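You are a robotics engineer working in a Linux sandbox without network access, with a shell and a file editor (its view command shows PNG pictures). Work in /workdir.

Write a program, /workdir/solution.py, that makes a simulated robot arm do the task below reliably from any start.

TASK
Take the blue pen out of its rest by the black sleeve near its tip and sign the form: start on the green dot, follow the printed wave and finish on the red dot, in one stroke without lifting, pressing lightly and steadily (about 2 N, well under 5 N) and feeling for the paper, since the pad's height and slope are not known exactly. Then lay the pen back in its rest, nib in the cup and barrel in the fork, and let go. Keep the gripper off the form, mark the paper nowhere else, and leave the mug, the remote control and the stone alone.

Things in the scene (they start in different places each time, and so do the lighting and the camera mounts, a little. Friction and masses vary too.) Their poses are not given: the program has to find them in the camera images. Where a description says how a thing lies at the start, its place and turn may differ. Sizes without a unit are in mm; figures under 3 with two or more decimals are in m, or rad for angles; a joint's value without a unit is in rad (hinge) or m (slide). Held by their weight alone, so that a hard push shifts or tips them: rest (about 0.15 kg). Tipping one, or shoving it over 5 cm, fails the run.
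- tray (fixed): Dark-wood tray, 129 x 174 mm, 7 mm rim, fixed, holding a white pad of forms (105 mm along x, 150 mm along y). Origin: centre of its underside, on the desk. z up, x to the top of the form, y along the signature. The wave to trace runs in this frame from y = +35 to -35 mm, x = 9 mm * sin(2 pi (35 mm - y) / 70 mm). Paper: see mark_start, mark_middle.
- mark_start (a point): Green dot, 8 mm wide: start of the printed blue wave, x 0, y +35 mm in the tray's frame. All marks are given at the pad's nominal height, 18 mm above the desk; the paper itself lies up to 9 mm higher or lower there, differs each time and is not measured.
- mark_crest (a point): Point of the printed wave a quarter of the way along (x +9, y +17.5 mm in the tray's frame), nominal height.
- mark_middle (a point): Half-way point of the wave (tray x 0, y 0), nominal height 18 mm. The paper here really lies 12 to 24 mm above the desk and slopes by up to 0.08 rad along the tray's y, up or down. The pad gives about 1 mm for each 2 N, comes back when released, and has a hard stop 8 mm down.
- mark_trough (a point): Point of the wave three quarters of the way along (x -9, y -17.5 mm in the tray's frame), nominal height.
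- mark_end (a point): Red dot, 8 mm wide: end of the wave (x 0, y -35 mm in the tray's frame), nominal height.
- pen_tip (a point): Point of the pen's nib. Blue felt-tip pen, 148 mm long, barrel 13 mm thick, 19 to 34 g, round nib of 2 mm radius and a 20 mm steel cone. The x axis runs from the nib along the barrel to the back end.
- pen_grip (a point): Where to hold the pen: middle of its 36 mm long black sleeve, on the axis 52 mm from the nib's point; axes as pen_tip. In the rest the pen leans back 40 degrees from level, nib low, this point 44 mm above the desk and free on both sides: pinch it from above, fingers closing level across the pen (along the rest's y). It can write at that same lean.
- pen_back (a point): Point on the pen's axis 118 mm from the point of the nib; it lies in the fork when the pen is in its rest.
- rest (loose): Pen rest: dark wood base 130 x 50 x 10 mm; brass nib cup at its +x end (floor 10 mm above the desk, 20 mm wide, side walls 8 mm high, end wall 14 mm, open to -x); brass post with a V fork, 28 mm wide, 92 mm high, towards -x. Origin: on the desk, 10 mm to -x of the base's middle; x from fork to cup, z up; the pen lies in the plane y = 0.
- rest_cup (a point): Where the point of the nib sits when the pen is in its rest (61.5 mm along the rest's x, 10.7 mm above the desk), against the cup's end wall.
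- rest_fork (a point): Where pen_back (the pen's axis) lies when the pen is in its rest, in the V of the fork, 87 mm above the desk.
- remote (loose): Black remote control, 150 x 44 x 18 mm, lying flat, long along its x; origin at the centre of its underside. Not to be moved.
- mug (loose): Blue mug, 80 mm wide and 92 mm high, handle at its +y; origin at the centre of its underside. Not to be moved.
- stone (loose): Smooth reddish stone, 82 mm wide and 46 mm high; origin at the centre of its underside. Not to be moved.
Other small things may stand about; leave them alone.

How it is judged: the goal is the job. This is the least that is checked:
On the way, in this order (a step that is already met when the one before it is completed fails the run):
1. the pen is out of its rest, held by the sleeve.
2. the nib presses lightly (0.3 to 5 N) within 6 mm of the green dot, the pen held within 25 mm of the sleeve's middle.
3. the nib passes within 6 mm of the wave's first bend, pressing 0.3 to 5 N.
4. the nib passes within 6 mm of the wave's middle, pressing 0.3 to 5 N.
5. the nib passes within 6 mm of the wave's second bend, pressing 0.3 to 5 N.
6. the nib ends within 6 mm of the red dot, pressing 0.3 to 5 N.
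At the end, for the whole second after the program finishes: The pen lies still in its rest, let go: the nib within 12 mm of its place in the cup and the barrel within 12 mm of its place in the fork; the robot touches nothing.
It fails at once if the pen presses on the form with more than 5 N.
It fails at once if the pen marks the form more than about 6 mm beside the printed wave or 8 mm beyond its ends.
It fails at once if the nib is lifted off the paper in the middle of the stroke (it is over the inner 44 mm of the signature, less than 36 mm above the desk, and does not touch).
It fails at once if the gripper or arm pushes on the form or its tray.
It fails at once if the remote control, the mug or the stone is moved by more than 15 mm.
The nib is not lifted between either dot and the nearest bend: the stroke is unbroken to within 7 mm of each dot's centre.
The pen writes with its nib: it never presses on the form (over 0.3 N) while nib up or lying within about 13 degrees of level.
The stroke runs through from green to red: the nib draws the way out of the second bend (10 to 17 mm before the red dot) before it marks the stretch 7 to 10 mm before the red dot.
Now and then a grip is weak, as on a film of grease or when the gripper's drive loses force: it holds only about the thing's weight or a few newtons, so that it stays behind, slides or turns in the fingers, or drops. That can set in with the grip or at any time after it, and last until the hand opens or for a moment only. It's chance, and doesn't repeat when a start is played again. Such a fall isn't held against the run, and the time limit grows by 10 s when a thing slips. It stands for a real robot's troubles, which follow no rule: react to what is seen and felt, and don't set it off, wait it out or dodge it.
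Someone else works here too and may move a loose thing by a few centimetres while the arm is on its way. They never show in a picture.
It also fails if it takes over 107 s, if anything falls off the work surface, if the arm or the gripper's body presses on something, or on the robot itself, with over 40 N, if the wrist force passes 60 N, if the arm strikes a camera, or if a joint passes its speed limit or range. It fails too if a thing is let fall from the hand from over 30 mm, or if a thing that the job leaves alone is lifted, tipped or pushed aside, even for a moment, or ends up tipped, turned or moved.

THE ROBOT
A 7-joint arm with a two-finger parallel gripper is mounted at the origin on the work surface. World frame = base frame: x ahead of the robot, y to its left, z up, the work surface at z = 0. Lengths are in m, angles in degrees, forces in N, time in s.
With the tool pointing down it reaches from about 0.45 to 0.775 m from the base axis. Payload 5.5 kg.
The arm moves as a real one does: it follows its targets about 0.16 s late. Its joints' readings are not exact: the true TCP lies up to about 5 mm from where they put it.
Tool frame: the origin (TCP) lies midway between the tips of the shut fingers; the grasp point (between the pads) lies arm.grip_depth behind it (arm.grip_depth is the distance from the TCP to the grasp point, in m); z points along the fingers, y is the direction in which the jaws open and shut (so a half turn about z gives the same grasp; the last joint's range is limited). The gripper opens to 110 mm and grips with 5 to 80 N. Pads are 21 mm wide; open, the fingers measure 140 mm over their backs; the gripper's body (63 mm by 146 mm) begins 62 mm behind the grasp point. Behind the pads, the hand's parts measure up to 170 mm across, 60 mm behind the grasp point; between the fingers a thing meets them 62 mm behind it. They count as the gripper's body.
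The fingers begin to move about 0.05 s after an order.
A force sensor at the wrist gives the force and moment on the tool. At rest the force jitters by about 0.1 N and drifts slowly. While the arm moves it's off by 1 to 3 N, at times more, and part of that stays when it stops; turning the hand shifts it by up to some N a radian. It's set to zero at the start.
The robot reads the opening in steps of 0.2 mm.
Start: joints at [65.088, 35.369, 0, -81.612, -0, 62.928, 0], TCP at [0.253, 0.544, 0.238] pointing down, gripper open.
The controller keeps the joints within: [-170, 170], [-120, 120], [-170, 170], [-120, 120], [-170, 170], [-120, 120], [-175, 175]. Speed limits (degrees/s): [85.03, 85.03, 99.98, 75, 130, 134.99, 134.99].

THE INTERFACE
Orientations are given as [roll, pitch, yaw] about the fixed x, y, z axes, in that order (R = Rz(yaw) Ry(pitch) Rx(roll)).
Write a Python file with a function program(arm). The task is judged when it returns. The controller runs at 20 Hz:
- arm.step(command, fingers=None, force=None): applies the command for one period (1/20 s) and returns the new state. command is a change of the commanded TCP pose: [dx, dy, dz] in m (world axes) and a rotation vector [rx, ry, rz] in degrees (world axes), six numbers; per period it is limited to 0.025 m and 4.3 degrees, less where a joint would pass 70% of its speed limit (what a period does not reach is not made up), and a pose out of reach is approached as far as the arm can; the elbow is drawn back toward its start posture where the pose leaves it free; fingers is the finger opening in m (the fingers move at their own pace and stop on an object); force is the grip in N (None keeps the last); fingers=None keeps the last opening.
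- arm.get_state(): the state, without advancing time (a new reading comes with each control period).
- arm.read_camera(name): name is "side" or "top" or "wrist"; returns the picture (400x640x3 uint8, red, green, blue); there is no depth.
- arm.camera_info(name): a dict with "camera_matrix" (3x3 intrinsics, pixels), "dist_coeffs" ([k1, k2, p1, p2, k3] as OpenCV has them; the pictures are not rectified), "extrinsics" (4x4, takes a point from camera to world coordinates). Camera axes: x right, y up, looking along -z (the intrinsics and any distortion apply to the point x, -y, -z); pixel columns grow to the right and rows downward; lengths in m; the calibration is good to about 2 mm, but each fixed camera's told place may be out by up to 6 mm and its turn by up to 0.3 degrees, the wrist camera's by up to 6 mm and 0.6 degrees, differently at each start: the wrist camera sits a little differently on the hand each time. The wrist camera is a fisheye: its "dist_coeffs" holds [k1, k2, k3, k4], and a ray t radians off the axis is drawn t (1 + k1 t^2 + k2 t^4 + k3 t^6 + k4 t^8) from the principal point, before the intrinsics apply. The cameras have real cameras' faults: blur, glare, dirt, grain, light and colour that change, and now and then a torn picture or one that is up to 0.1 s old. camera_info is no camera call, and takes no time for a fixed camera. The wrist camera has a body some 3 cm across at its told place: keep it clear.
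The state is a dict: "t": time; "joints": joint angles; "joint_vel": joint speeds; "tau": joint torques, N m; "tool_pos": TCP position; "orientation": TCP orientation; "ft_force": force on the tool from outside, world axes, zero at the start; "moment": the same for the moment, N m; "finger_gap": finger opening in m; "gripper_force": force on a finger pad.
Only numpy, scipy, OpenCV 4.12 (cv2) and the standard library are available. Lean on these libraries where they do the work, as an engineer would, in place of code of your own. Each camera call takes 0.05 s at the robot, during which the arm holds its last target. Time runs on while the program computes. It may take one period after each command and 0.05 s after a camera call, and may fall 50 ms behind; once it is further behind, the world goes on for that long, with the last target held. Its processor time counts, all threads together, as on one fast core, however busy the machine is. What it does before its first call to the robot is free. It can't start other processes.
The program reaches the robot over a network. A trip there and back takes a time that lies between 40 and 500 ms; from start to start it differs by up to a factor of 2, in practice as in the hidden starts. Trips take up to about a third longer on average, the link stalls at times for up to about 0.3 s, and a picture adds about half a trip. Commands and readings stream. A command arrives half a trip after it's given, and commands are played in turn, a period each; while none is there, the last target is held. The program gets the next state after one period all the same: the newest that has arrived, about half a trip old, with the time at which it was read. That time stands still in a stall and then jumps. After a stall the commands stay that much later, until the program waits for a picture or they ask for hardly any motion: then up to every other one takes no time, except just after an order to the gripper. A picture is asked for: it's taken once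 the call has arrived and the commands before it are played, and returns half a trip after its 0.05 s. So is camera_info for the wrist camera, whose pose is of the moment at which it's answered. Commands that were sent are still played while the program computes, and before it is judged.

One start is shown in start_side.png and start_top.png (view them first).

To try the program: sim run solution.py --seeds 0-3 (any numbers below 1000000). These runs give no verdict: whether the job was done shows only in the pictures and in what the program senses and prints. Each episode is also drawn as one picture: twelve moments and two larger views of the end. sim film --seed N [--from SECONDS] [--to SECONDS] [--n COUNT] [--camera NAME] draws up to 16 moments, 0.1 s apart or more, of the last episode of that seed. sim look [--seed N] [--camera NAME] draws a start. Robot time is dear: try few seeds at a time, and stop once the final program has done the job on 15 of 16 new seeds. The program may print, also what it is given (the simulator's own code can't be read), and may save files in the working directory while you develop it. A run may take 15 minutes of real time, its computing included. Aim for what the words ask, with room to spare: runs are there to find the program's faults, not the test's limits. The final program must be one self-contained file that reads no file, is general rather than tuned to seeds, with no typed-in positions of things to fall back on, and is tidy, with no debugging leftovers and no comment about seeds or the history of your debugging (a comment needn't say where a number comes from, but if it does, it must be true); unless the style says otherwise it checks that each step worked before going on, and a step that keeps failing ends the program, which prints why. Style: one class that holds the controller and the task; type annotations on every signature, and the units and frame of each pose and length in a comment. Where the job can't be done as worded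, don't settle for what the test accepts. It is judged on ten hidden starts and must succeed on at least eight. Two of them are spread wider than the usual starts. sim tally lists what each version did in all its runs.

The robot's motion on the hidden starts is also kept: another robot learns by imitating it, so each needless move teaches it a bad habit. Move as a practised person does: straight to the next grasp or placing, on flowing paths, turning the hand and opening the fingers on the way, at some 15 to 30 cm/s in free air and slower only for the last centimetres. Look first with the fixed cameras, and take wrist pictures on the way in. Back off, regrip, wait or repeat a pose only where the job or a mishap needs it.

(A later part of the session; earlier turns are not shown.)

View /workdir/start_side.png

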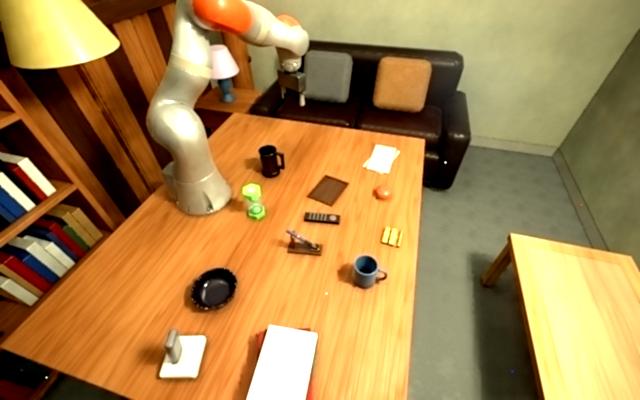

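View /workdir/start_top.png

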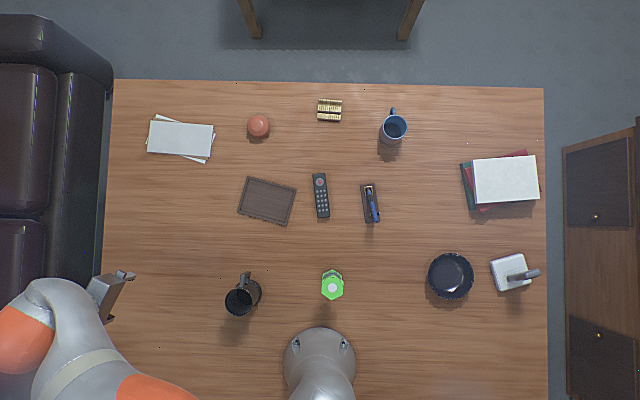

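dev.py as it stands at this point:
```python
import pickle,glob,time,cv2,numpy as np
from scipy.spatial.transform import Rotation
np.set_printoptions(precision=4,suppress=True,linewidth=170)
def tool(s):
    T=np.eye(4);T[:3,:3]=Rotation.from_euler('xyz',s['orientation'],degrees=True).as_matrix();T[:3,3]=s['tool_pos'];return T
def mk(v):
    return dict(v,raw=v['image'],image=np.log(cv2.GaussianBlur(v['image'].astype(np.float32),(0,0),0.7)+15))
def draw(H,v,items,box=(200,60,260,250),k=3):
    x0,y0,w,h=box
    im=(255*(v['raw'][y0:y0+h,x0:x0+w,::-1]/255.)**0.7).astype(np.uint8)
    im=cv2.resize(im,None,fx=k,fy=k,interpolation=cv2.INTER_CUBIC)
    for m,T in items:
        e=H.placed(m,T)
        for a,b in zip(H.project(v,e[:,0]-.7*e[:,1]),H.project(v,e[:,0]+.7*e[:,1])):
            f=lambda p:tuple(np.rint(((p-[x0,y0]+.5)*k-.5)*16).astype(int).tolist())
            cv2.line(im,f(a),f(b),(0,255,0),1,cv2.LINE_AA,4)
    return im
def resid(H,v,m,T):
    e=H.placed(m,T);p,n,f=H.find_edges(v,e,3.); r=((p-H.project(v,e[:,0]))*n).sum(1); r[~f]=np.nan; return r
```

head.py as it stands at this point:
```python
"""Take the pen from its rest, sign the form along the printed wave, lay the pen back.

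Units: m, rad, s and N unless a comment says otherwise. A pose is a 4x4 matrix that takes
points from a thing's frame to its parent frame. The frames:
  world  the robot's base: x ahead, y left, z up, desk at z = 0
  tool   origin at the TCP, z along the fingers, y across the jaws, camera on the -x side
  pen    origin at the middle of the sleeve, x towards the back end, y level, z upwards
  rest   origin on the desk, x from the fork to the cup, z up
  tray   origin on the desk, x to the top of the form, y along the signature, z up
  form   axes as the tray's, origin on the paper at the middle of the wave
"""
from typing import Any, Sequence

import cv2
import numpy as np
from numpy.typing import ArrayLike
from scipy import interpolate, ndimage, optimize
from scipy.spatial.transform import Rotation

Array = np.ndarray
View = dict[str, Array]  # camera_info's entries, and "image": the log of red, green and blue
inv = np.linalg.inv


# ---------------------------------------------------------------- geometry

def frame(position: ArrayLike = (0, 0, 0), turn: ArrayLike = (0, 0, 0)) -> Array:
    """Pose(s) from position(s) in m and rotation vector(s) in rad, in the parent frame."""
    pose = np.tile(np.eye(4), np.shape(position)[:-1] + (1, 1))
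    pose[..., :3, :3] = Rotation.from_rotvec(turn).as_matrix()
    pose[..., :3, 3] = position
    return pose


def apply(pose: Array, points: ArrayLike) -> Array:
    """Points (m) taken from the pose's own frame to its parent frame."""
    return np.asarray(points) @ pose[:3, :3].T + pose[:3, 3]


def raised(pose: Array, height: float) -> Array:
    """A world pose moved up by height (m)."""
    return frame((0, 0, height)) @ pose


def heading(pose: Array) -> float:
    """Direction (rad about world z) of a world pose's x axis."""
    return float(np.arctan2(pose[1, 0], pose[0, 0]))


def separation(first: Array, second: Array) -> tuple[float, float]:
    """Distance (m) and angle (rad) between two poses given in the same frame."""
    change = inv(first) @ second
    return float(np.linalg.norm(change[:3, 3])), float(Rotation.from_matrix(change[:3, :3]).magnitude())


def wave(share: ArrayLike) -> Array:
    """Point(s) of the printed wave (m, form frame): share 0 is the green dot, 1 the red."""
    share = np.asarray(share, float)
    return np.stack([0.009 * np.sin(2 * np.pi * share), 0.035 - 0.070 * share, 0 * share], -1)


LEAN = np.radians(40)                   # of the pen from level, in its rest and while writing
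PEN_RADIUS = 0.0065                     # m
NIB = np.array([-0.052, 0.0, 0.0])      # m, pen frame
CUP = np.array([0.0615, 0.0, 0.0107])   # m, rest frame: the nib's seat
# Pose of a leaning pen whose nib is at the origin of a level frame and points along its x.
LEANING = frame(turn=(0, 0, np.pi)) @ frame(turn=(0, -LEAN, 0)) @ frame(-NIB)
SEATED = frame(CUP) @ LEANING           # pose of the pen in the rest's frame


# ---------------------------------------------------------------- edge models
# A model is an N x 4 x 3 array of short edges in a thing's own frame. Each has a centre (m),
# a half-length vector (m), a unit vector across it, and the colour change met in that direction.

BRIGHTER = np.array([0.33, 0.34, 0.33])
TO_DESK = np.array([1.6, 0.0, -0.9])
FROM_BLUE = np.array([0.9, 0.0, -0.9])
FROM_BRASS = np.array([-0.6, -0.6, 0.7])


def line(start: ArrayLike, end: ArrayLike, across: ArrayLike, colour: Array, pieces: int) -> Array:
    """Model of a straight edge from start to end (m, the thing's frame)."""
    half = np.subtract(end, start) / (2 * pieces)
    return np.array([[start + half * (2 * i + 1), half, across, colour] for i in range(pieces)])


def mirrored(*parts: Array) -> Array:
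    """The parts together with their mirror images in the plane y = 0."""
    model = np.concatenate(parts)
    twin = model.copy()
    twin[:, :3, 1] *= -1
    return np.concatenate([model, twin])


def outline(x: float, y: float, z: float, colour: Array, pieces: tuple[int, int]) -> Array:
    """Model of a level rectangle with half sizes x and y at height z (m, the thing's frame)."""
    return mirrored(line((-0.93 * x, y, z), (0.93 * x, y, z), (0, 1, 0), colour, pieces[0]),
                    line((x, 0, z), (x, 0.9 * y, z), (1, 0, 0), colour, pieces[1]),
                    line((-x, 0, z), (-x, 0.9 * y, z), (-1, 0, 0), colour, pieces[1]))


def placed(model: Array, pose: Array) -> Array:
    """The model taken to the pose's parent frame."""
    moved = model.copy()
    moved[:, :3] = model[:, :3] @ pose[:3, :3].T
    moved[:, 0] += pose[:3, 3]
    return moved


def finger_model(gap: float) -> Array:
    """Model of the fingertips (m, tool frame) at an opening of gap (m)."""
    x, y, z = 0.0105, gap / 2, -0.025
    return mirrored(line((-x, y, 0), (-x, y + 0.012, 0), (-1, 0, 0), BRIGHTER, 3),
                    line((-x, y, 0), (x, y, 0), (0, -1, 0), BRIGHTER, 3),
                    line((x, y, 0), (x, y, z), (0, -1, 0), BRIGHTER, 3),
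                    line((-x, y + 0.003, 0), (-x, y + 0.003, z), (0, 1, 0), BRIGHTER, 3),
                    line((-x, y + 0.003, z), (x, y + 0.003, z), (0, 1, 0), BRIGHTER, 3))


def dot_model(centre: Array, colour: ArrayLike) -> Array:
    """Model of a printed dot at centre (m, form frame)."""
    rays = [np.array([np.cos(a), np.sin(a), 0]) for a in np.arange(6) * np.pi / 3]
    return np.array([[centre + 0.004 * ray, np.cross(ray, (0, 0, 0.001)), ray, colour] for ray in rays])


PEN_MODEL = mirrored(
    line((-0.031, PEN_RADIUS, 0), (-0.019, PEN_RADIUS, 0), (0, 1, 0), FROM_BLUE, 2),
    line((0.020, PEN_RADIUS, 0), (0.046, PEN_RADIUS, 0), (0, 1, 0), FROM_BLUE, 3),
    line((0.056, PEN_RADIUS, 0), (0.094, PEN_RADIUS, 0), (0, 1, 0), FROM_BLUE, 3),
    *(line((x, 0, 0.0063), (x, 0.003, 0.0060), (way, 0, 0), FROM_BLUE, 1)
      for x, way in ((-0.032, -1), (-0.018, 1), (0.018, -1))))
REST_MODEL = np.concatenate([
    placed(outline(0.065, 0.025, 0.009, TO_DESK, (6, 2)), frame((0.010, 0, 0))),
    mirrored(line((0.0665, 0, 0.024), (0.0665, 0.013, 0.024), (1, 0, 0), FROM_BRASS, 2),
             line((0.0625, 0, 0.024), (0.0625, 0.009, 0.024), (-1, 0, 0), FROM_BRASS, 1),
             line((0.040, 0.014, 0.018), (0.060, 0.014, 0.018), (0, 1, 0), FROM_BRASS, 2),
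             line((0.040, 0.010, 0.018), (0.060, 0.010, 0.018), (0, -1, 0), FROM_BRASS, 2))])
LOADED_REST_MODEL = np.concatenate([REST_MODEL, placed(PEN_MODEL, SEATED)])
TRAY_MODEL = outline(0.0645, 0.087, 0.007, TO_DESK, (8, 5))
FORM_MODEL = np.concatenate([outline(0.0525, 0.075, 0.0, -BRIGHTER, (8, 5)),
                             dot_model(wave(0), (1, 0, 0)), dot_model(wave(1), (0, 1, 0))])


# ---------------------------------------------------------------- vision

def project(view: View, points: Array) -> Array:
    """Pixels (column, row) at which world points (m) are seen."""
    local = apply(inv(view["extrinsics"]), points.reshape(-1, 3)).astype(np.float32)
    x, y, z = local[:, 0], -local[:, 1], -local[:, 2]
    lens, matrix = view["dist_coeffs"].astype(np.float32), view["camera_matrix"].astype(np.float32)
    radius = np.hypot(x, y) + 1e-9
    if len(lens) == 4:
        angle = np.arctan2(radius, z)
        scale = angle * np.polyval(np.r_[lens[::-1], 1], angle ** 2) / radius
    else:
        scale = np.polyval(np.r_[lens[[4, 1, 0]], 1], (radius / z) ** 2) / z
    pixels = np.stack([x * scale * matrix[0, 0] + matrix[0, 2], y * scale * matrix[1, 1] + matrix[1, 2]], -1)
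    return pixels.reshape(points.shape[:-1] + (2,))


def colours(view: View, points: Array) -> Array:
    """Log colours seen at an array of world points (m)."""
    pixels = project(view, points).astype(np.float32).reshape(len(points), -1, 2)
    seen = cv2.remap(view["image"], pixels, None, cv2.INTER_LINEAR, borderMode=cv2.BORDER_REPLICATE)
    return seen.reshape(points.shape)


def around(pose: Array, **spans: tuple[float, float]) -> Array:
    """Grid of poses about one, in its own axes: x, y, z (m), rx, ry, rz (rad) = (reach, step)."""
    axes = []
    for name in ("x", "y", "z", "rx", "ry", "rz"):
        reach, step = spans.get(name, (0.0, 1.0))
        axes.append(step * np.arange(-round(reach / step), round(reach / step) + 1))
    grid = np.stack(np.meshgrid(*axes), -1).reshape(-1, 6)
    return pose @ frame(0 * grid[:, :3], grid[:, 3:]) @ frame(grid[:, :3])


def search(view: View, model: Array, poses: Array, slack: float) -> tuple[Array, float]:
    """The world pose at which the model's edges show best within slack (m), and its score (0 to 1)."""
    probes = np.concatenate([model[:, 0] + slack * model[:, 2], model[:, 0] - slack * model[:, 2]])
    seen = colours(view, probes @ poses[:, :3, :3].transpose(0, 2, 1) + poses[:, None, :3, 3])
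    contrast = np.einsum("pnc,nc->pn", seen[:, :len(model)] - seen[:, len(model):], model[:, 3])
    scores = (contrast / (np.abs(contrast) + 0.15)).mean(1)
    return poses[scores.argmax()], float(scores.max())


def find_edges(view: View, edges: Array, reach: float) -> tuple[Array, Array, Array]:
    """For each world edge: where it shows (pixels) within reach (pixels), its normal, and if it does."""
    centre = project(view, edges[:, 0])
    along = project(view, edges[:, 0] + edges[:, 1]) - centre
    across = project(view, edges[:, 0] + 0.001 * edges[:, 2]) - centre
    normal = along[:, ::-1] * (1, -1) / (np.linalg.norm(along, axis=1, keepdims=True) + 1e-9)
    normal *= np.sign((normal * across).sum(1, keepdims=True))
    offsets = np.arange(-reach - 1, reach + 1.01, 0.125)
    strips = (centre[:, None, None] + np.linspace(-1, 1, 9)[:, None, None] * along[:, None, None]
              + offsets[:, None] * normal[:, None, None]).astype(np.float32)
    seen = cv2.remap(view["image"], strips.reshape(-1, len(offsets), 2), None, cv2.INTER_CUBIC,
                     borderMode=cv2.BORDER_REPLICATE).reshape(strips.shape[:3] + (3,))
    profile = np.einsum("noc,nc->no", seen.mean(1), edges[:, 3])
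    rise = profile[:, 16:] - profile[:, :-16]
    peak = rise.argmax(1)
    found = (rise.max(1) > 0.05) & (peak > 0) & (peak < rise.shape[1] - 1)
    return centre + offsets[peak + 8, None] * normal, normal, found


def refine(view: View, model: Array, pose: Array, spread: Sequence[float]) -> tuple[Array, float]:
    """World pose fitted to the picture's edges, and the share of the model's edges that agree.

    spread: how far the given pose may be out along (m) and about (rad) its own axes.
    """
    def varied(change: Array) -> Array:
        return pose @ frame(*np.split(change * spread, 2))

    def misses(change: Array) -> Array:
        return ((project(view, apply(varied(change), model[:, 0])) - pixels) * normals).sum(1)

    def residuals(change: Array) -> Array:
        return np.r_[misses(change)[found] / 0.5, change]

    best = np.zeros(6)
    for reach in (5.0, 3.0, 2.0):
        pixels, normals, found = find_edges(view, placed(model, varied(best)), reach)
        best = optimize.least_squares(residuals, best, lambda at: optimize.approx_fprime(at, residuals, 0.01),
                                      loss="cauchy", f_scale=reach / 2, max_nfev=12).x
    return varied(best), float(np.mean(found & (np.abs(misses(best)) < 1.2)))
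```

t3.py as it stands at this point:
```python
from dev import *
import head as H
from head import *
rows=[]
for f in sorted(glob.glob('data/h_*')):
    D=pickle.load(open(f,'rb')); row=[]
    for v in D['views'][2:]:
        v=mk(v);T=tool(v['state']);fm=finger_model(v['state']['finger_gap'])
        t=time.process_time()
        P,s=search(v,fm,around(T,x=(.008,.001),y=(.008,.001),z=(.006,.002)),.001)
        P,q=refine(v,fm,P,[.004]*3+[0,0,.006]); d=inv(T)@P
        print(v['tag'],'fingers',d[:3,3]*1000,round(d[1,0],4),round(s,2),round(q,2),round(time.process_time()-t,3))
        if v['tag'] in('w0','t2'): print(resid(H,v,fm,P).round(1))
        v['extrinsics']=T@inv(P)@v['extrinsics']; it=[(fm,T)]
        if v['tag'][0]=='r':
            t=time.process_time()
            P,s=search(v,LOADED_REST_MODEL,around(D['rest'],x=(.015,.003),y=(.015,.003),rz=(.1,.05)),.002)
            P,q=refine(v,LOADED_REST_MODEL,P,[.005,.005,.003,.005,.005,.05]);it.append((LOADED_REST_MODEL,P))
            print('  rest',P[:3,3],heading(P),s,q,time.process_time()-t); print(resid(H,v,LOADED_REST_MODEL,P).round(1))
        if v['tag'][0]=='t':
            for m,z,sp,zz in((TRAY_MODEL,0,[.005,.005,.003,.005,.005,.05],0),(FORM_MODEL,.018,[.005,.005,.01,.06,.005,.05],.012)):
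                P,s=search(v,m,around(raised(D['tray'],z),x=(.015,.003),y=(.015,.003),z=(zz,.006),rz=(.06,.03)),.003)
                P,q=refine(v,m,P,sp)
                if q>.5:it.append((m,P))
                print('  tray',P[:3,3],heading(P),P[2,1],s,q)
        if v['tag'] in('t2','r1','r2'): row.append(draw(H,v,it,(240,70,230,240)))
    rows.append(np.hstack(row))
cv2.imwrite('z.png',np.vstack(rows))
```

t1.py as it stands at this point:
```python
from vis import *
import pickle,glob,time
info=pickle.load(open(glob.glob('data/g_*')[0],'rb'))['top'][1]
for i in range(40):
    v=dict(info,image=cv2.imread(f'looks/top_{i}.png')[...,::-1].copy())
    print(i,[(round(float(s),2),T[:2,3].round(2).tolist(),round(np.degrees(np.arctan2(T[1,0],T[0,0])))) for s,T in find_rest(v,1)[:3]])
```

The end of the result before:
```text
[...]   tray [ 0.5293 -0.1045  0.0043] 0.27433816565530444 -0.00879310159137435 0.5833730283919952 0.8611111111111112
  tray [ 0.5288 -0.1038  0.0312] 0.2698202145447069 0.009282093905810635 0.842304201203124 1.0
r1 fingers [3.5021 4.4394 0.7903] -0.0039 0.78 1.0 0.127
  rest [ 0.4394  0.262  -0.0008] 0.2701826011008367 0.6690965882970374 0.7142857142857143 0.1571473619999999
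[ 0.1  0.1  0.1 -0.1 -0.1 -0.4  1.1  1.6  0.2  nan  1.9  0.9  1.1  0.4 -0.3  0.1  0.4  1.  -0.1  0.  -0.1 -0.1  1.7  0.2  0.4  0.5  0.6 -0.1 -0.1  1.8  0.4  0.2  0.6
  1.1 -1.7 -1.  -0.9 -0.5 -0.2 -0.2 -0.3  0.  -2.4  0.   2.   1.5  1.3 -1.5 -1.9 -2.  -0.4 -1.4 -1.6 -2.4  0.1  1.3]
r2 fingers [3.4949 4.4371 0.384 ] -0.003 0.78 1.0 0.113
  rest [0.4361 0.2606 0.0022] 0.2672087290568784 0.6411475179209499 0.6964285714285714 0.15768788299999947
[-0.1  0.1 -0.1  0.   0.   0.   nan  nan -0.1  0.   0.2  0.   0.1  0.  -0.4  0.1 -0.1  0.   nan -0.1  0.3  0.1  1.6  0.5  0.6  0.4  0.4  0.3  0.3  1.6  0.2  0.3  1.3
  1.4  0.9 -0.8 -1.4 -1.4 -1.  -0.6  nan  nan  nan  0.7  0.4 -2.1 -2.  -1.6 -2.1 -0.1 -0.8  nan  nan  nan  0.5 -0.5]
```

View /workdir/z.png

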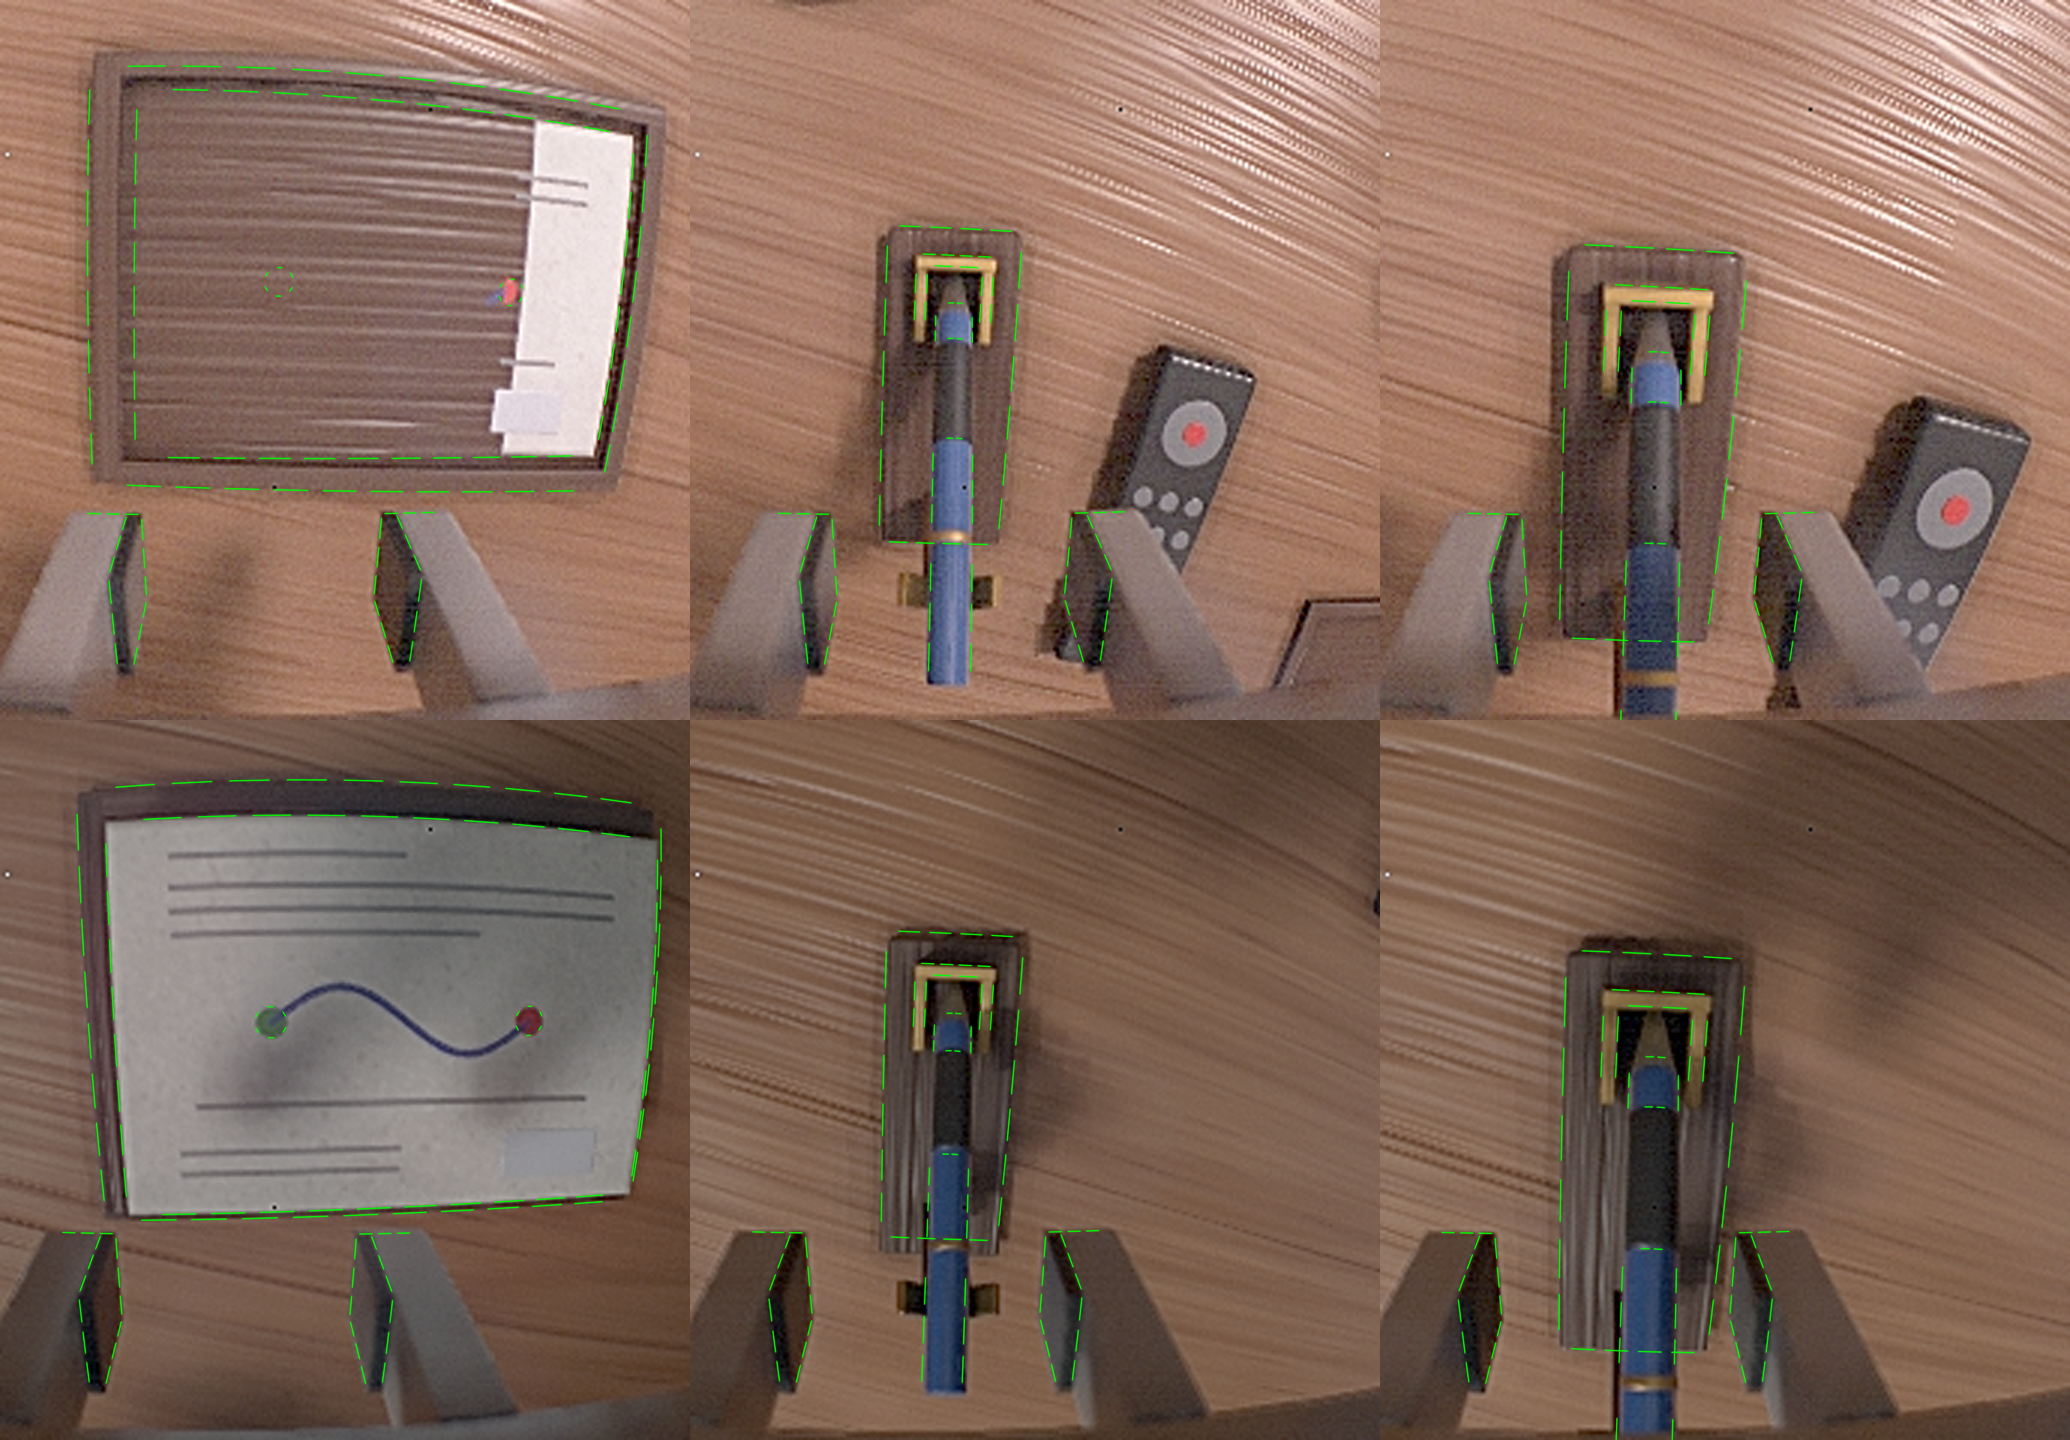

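```bash
cd /workdir; python3 - <<'E'
s=open('head.py').read()
a=s.index('    profile = np.einsum("noc');b=s.index('    return centre + offsets[peak')
s=s[:a]+'''    profile = seen.mean(1)
    rise = np.einsum("noc,nc->no", profile[:, 16:] - profile[:, :-16], edges[:, 3])
    # Colour tells which edge is meant, but brightness is sharper and tells where it is.
    step = np.linalg.norm(np.exp(profile[:, 16:]) - np.exp(profile[:, :-16]), axis=2)
    peak = (step * np.clip(rise, 0, 0.1)).argmax(1)
    found = (rise[np.arange(len(peak)), peak] > 0.03) & (peak > 0) & (peak < rise.shape[1] - 1)
'''+s[b:]
s=s.replace("TO_DESK = np.array([1.6, 0.0, -0.9])","TO_DESK = np.array([1.3, 0.0, -0.5])").replace("FROM_BLUE = np.array([0.9, 0.0, -0.9])","FROM_BLUE = np.array([0.7, 0.0, -1.0])")
s=s.replace("FROM_BRASS = np.array([-0.6, -0.6, 0.7])","FROM_BRASS = np.array([-0.6, -0.6, 0.5])")
s=s.replace("TRAY_MODEL = outline(0.0645, 0.087, 0.007, TO_DESK, (8, 5))","""TRAY_MODEL = np.concatenate([outline(0.0645, 0.087, 0.007, TO_DESK, (8, 5)),
                             outline(0.0575, 0.080, 0.007, BRIGHTER, (4, 2))])""")
open('head.py','w').write(s)
E
sed -i 's/(TRAY_MODEL,0,\[.005,.005,.003,.005,.005,.05\],0)/(TRAY_MODEL,0,[.005,.005,.01,.005,.005,.05],.012)/' t3.py
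python3 t3.py
cat > t4.py <<'E'
from dev import *
import head as H
from head import *
out=[]
for f in sorted(glob.glob('data/h_*')):
    D=pickle.load(open(f,'rb'))
    for v in D['views'][-2:]:
        v=mk(v);T=tool(v['state']);fm=finger_model(v['state']['finger_gap'])
        P,s=search(v,fm,around(T,x=(.008,.001),y=(.008,.001),z=(.006,.002)),.001)
        P,q=refine(v,fm,P,[.004]*3+[0,0,.006]); v['extrinsics']=T@inv(P)@v['extrinsics']
        P,s=search(v,LOADED_REST_MODEL,around(D['rest'],x=(.015,.003),y=(.015,.003),rz=(.1,.05)),.002)
        P,q=refine(v,REST_MODEL[:20],P,[.005,.005,.003,.005,.005,.05]); print(P[:3,3],q)
        def prof(name,pts,u):
            c=np.exp(colours(v,pts)).mean(0); g=np.linalg.norm(ndimage.gaussian_filter1d(c,4,axis=0,order=1),axis=1)
            from scipy.signal import find_peaks
            print('  ',name,(u[find_peaks(g,prominence=g.max()*.15)[0]]*1000).round(1))
        u=np.arange(-.06,.1,.0001); prof('pen',apply(P@SEATED,[[[x,y,.0064] for x in u] for y in(-.001,0,.001)]),u)
        u=np.arange(.02,.08,.0001); prof('cupx',apply(P,[[[x,y,.024] for x in u] for y in(-.007,-.006,.006,.007)]),u)
        u=np.arange(-.02,.02,.0001); prof('cupy',apply(P,[[[x,y,.018] for y in u] for x in(.05,.052,.054,.056)]),u)
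        prof('barrel',apply(P@SEATED,[[[x,y,0] for y in u] for x in(.025,.03,.035,.04)]),u)
        prof('sleeve',apply(P@SEATED,[[[x,y,0] for y in u] for x in(-.01,0,.005,.01)]),u)
E
python3 t4.py
```

```text
w0 fingers [ 3.5397 -0.8542  0.7613] -0.0014 0.67 0.83 0.21
[ 0.1  0.1  0.1  0.   0.1  0.  -0.1  0.   0.1 -0.5 -0.4 -0.4  1.2  1.5  1.1  0.1  0.3  0.1  0.   0.   0.   0.1  0.2  0.3 -0.1  0.   0.1  2.9  1.4  1.4]
t1 fingers [ 3.4115 -0.9481  0.5117] 0.0018 0.58 0.7 0.221
  tray [ 0.5329 -0.1929  0.0071] 0.21491972101382353 0.0014467501094264582 0.6385429920097594 0.6923076923076923
  tray [ 0.5319 -0.196   0.0121] 0.21196430005036632 0.05507750615544432 0.5014614525095995 0.6666666666666666
t2 fingers [ 3.5148 -0.9681  0.2675] 0.0023 0.52 0.73 0.208
[ 0.   nan  nan  0.   nan  nan  nan  nan -1.5  0.  -0.4 -0.2  0.3  0.1  0.   0.2  nan  nan  0.4  0.4  0.4  0.4  0.2  0.2  0.   0.2  0.3  1.   0.7  0.5]
  tray [ 0.5311 -0.1953  0.0025] 0.2128926293968162 0.0008877136357773794 0.6405377293184026 0.8461538461538461
  tray [ 0.5328 -0.1974  0.012 ] 0.21263512570233653 0.08257117326205801 0.5543711658834096 0.7083333333333334
r1 fingers [ 3.4572 -1.2242 -0.0421] -0.0034 0.54 0.77 0.26
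  rest [0.6116 0.1123 0.0011] 0.26642427516147926 0.6451214533651681 0.7857142857142857 0.08723187500000007
[ 2.5  2.9  0.3  nan  nan  nan  0.8  0.9  nan -0.4  0.3  0.1 -0.1 -0.2 -0.2 -0.4  1.   0.9  nan  0.1 -0.3 -0.4  0.4  0.  -0.2  0.   0.   0.  -0.1  0.4  0.1  0.1 -0.1
 -0.1  0.   0.1  0.3  0.3  0.4  0.4  0.4 -1.2 -2.  -0.1 -0.3  0.1  0.4 -2.1 -2.  -2.3  1.7  0.3  0.2 -1.6 -0.3  0. ]
r2 fingers [ 3.5086 -0.9722  0.5613] 0.0022 0.56 0.8 0.207
  rest [0.6116 0.1113 0.0011] 0.27316903262907033 0.6251263320636201 0.75 0.11959821599999998
[ nan  nan -0.4  nan  nan  nan  1.1  1.5 -0.4  0.  -0.2 -0.2 -0.3 -0.5 -0.5 -0.6  1.4  1.4  1.6  0.1 -0.1  0.   0.5 -0.1  0.   0.  -0.1 -0.1  0.2  0.5  0.2  0.2 -0.1
 -0.1  0.4  0.5 -0.9 -0.4  0.   0.1  nan  nan -2.3 -0.2 -0.7  0.4  0.5 -1.6 -1.5  0.4 -0.2  nan  nan -2.8 -0.1 -0.6]
w0 fingers [3.3936 4.569  0.864 ] -0.0055 0.79 0.8 0.127
[ 0.1  0.3  0.5 -0.1 -0.1 -0.1  0.1  0.3  0.1 -0.4 -0.2 -0.2  1.8  1.8  1.6  0.1  0.1  0.2  0.1  0.   0.1  0.   0.2  0.1 -0.1  0.   0.   1.7  1.6  1.5]
t1 fingers [3.4655 4.2093 0.6421] -0.0007 0.64 0.9 0.082
  tray [ 0.5291 -0.1038  0.0025] 0.2686751309487329 0.0006428664985241771 0.3929272888102436 0.7884615384615384
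  tray [ 0.5281 -0.1037  0.0308] 0.2671307449560475 0.010537988890562936 0.8630817494655693 1.0
t2 fingers [3.6192 4.2787 0.4212] 0.0033 0.68 0.97 0.087
[ 0.2  0.4  0.6  0.   0.1  0.1  0.2  0.4  0.2 -0.1  0.   0.   1.   0.7  0.6  0.1 -0.6  nan  0.2  0.6  0.5 -0.1 -0.5 -1.4 -0.3 -0.4 -0.4  0.2  0.1  0.2]
  tray [ 0.5308 -0.0984 -0.0201] 0.2648280131112731 -0.0007268622673842649 0.36073747577468285 0.6346153846153846
  tray [ 0.5286 -0.1038  0.0306] 0.271351581561871 0.009891220483711455 0.8425872865892751 1.0
r1 fingers [3.5788 4.4494 1.3967] -0.0054 0.78 1.0 0.098
  rest [0.435  0.261  0.0008] 0.2650276075858093 0.6403294245178047 0.7857142857142857 0.15143060900000016
[ 0.3  0.1  0.4  0.1  0.2  0.3  nan  nan  nan  0.1  2.9  nan  nan  0.9  0.3  nan  nan  nan  nan -0.1 -0.1 -0.1  0.4 -0.1  0.1 -0.1 -0.3 -0.3 -0.1  0.3  0.1 -0.1 -0.2
  0.   2.4  0.8  1.  -0.9 -0.1 -0.9 -0.5  0.1 -2.1 -0.3  0.5  0.1  0.5 -1.2  0.1 -0.3 -0.4 -0.9 -0.7 -2.2 -0.2  0.6]
r2 fingers [3.5035 4.3525 0.6727] -0.0022 0.78 1.0 0.195
  rest [0.4353 0.2605 0.0007] 0.2708346271393112 0.6087593623971987 0.875 0.11274886499999948
[ 0.3  0.6  0.2  0.3  0.3  0.1 -0.1  nan -0.1 -0.2  nan  nan  nan  0.6  0.2  nan  0.4  0.8  0.2 -0.4 -0.2 -0.4  0.6  0.   0.1 -0.1  0.1 -0.4 -0.2  0.6  0.3  0.1  0.1
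  0.   2.5 -0.9 -0.9 -0.1  0.2  0.1  nan  nan -2.8 -0.1  0.5  0.1  0.3  0.7  0.  -0.3 -0.2  nan  nan -2.8 -0.1  0.9]
[0.6126 0.1128 0.0026] 0.7
   pen [-50.4 -45.6 -29.  -17.5  19.   48.9  52.   96.5]
   cupx [33.8 44.5 61.2 65.3 76.1]
   cupy [-14.5 -10.6  -4.6   2.9   9.4  13.3  18. ]
   barrel [-18.6 -16.5  -3.3   7.4  18. ]
   sleeve [-14.3  -8.4  -5.9   1.2   4.5   7.1   9.1  19.3]
[0.6125 0.1118 0.0017] 0.85
   pen [-49.9 -45.1 -28.9 -17.   19.4  49.4  52.8  59.5]
   cupx [33.4 61.  65.3 74.8 76.5]
   cupy [-14.6 -10.7  -4.2   3.2   9.6  13.3  17.8]
   barrel [-18.5 -16.5 -12.3  -5.1   6.4  14.7  18.3]
   sleeve [-16.8  -8.5  -6.    1.5   4.6   7.   18. ]
[0.4399 0.2621 0.0103] 0.75
   pen [-47.1 -42.5 -25.5 -15.2  19.3  52.3  94.6]
   cupx [58.2 62.1 75.9]
   cupy [-13.2  -9.4  -2.8   6.4  10.1  13.9]
   barrel [-19.5 -17.9 -15.7 -13.7 -11.9  -9.3  -6.9   5.   13.3  15.1  18.9]
   sleeve [-13.8 -12.   -6.3   6.2  15.9  17.9]
[ 0.4308  0.2564 -0.0065] 0.7
   pen [-56.8 -51.7 -33.8 -21.6  16.   48.8  52.2  62.5]
   cupx [37.2 66.5 70.9]
   cupy [-15.4 -11.2  -6.1   4.1   9.6  13.7  18.9]
   barrel [-18.4 -16.6 -14.8 -11.3  -9.3   0.3   4.3  10.3  16.4  18.7]
   sleeve [-17.2 -15.5 -13.7  -7.5   3.3   6.4  14.9  16.8]
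```

```bash
cd /workdir; python3 - <<'E'
s=open('head.py').read()
s=s.replace("""(0, 1, 0), BRIGHTER, 3),
                    line((-x, y + 0.003, z), (x, y + 0.003, z), (0, 1, 0), BRIGHTER, 3))""","(0, 1, 0), BRIGHTER, 3))")
s=s.replace("(-0.031, PEN_RADIUS","(-0.029, PEN_RADIUS").replace("(-0.032, -1)","(-0.030, -1)").replace("0.0665","0.066").replace("0.0625","0.062")
s=s.replace("0.087, 0.007","0.087, 0.010").replace("0.080, 0.007","0.080, 0.010")
s+='''

def desk_grid(height: float) -> Array:
    """World points (m) in cells of CELL over the arm's working area, at a height (m)."""
    x, y = np.meshgrid(np.arange(0.25, 0.88, CELL), np.arange(-0.55, 0.55, CELL), indexing="ij")
    return np.dstack([x, y, np.full_like(x, height)])


def dark_rectangles(view: View, size: tuple[float, float], count: int) -> list[Array]:
    """World poses, x away from the robot, of the best flat dark rectangles of a size (m)."""
    grid = desk_grid(0.007)
    red = np.ascontiguousarray(colours(view, grid)[..., 0])
    slope_x, slope_y = cv2.Sobel(red, -1, 0, 1) / 4, cv2.Sobel(red, -1, 1, 0) / 4
    yaws, border, (rows, columns) = np.radians(np.arange(-90, 90, 4)), 45, red.shape
    scores = []
    for yaw in yaws:
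        sides = []
        for side in range(4):
            cos, sin = float(np.cos(yaw + side * np.pi / 2)), float(np.sin(yaw + side * np.pi / 2))
            outward = np.pad(np.clip(slope_x * cos + slope_y * sin, -0.1, 0.2), border)
            spots = (np.multiply((cos, sin), size[side % 2] / 2)
                     + np.outer(np.linspace(-0.42, 0.42, 9) * size[1 - side % 2], (-sin, cos)))
            sides.append(sum(outward[i:i + rows, j:j + columns]
                             for i, j in np.rint(spots / CELL).astype(int) + border))
        scores.append(sum(sides) / 4 + np.min(sides, 0))
    scores = np.array(scores)
    best = scores.max(0)
    peaks = sorted(zip(*np.nonzero(best == ndimage.maximum_filter(best, 9))), key=lambda at: -best[at])
    return [frame((*grid[i, j, :2], 0), (0, 0, yaws[scores[:, i, j].argmax()])) for i, j in peaks[:count]]
'''
s=s.replace("PEN_RADIUS = 0.0065","CELL = 0.003                            # m, grid on which the desk is searched\nPEN_RADIUS = 0.0065")
open('head.py','w').write(s)
E
cat > t1.py <<'E'
from dev import *
from head import *
info=pickle.load(open(glob.glob('data/g_*')[0],'rb'))['top'][1]
for i in range(40):
    v=mk(dict(info,image=cv2.imread(f'looks/top_{i}.png')[...,::-1].copy()))
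    t=time.process_time()
    c=[search(v,LOADED_REST_MODEL,around(b@frame(turn=(0,0,f))@frame((-.01,0,0)),x=(.009,.003),y=(.004,.002),rz=(.1,.05)),.003) for b in dark_rectangles(v,(.13,.05),6) for f in(0,np.pi)]
    c.sort(key=lambda c:-c[1])
    T=dark_rectangles(v,(.129,.174),1)[0]; T,s=search(v,TRAY_MODEL[:36],around(T,x=(.004,.001),y=(.004,.001),rz=(.05,.0125)),.003)
    print(i,round(time.process_time()-t,2),round(s,2),T[:2,3],[(round(s,2),T[:2,3].round(2).tolist(),round(np.degrees(heading(T)))) for T,s in c[:3]])
E
python3 t1.py
```

```text
0 0.37 0.55 [0.507  0.1913] [(0.72, [0.57, -0.19], -6), (0.25, [0.6, -0.19], 180), (0.24, [0.55, 0.01], 178)]
1 0.3 0.75 [ 0.5017 -0.108 ] [(0.7, [0.4, 0.25], 18), (0.33, [0.65, 0.09], -175), (0.31, [0.51, -0.17], 18)]
2 0.35 0.71 [0.518  0.1668] [(0.71, [0.59, -0.14], 2), (0.3, [0.62, -0.14], -172), (0.3, [0.52, 0.23], -14)]
3 0.3 0.6 [ 0.4029 -0.2   ] [(0.66, [0.4, 0.19], 14), (0.27, [0.64, -0.01], 164), (0.26, [0.58, -0.01], 0)]
4 0.36 0.71 [0.4665 0.2818] [(0.68, [0.53, -0.12], -1), (0.34, [0.55, -0.12], -175), (0.28, [0.63, -0.01], 171)]
5 0.31 0.71 [ 0.3961 -0.2552] [(0.68, [0.4, 0.22], -18), (0.35, [0.42, 0.21], 156), (0.23, [0.39, -0.19], -8)]
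6 0.32 0.72 [0.4948 0.1911] [(0.72, [0.49, -0.21], 6), (0.42, [0.47, -0.21], 9), (0.34, [0.62, 0.04], 171)]
7 0.32 0.67 [ 0.518  -0.2737] [(0.65, [0.45, 0.09], -8), (0.32, [0.47, 0.09], 172), (0.28, [0.61, -0.0], -164)]
8 0.35 0.57 [0.494  0.2452] [(0.68, [0.46, -0.28], -25), (0.35, [0.52, 0.0], 177), (0.31, [0.48, -0.29], 152)]
9 0.3 0.74 [ 0.4476 -0.281 ] [(0.69, [0.54, 0.18], 34), (0.38, [0.56, 0.19], -152), (0.3, [0.57, 0.05], -168)]
10 0.36 0.75 [0.5578 0.1842] [(0.73, [0.43, -0.28], 21), (0.3, [0.59, 0.24], 169), (0.29, [0.56, 0.25], -11)]
11 0.28 0.69 [0.452  0.0917] [(0.5, [0.41, -0.29], -10), (0.3, [0.55, -0.07], 170), (0.27, [0.46, 0.16], -17)]
12 0.33 0.72 [ 0.3922 -0.1532] [(0.7, [0.52, 0.3], -28), (0.31, [0.56, -0.01], 176), (0.27, [0.58, -0.45], 4)]
13 0.33 0.64 [ 0.4802 -0.2869] [(0.63, [0.53, 0.27], -14), (0.31, [0.55, 0.26], 172), (0.3, [0.57, -0.03], -164)]
14 0.32 0.6 [ 0.5223 -0.1901] [(0.68, [0.61, 0.11], 15), (0.34, [0.62, 0.12], -168), (0.28, [0.62, 0.02], -168)]
15 0.37 0.7 [0.49  0.122] [(0.68, [0.55, -0.34], -25), (0.31, [0.49, 0.18], -14), (0.31, [0.52, 0.18], 166)]
16 0.32 0.7 [ 0.4992 -0.2558] [(0.71, [0.38, 0.22], 34), (0.29, [0.61, -0.02], 172), (0.26, [0.4, 0.23], -143)]
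17 0.27 0.67 [0.5718 0.1952] [(0.66, [0.59, -0.21], -2), (0.32, [0.63, -0.03], -180), (0.27, [0.55, -0.03], 8)]
18 0.3 0.63 [ 0.5583 -0.2128] [(0.68, [0.49, 0.28], 6), (0.31, [0.69, -0.02], -180), (0.27, [0.61, -0.03], 12)]
19 0.28 0.73 [ 0.4774 -0.1345] [(0.72, [0.39, 0.15], 14), (0.28, [0.41, 0.16], -172), (0.24, [0.61, -0.47], 176)]
20 0.29 0.74 [ 0.548 -0.169] [(0.69, [0.47, 0.15], 25), (0.33, [0.52, 0.0], -169), (0.33, [0.49, 0.16], -161)]
21 0.27 0.74 [0.5158 0.1962] [(0.73, [0.42, -0.1], -11), (0.38, [0.44, -0.11], 172), (0.32, [0.52, 0.03], 174)]
22 0.3 0.72 [ 0.4941 -0.1912] [(0.71, [0.51, 0.15], -5), (0.29, [0.58, -0.02], 166), (0.27, [0.53, 0.14], 172)]
23 0.25 0.61 [0.5312 0.2005] [(0.72, [0.6, -0.08], 5), (0.38, [0.63, -0.07], -172), (0.28, [0.64, -0.04], 94)]
24 0.33 0.75 [ 0.451 -0.164] [(0.72, [0.51, 0.12], -5), (0.29, [0.53, 0.12], 172), (0.29, [0.56, -0.02], 166)]
25 0.3 0.71 [0.502 0.059] [(0.67, [0.53, -0.19], 34), (0.31, [0.61, 0.0], -6), (0.26, [0.67, 0.0], 177)]
26 0.33 0.66 [0.5089 0.1677] [(0.67, [0.52, -0.23], -38), (0.31, [0.61, 0.0], -169), (0.28, [0.54, -0.24], 148)]
27 0.33 0.65 [ 0.6341 -0.261 ] [(0.68, [0.5, 0.26], -26), (0.3, [0.64, -0.04], -178), (0.29, [0.59, -0.04], 9)]
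28 0.32 0.72 [0.4254 0.1975] [(0.65, [0.55, -0.33], 10), (0.29, [0.43, 0.26], -14), (0.29, [0.45, 0.25], 160)]
29 0.32 0.73 [0.4699 0.2859] [(0.71, [0.48, -0.21], -18), (0.33, [0.6, -0.01], 171), (0.29, [0.5, -0.21], 165)]
30 0.3 0.63 [0.4593 0.1909] [(0.7, [0.44, -0.21], -22), (0.32, [0.55, -0.02], 174), (0.25, [0.33, -0.48], -132)]
31 0.25 0.69 [ 0.484 -0.187] [(0.71, [0.56, 0.14], -42), (0.33, [0.52, -0.0], 174), (0.31, [0.58, 0.13], 132)]
32 0.28 0.65 [ 0.5741 -0.159 ] [(0.67, [0.52, 0.1], 18), (0.3, [0.53, 0.1], -165), (0.26, [0.66, -0.02], -180)]
33 0.26 0.73 [ 0.52  -0.232] [(0.72, [0.6, 0.27], -6), (0.31, [0.57, 0.02], -170), (0.27, [0.62, 0.26], 180)]
34 0.26 0.76 [0.441  0.2272] [(0.74, [0.51, -0.19], 9), (0.27, [0.5, 0.05], -13), (0.27, [0.52, 0.04], 176)]
35 0.26 0.73 [ 0.4586 -0.2544] [(0.71, [0.53, 0.1], 22), (0.38, [0.56, 0.11], -161), (0.32, [0.6, -0.03], 163)]
36 0.31 0.66 [0.369  0.3049] [(0.64, [0.59, -0.24], 21), (0.27, [0.64, 0.0], 177), (0.26, [0.62, 0.01], -12)]
37 0.32 0.6 [ 0.4737 -0.2332] [(0.61, [0.57, 0.17], -45), (0.35, [0.52, -0.07], 167), (0.28, [0.58, 0.15], 135)]
38 0.27 0.72 [0.4251 0.1721] [(0.66, [0.5, -0.34], -19), (0.28, [0.51, -0.34], 155), (0.25, [0.63, -0.5], 174)]
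39 0.29 0.55 [ 0.3942 -0.164 ] [(0.55, [0.46, 0.14], -2), (0.3, [0.57, -0.48], -168), (0.28, [0.59, -0.47], -170)]
```

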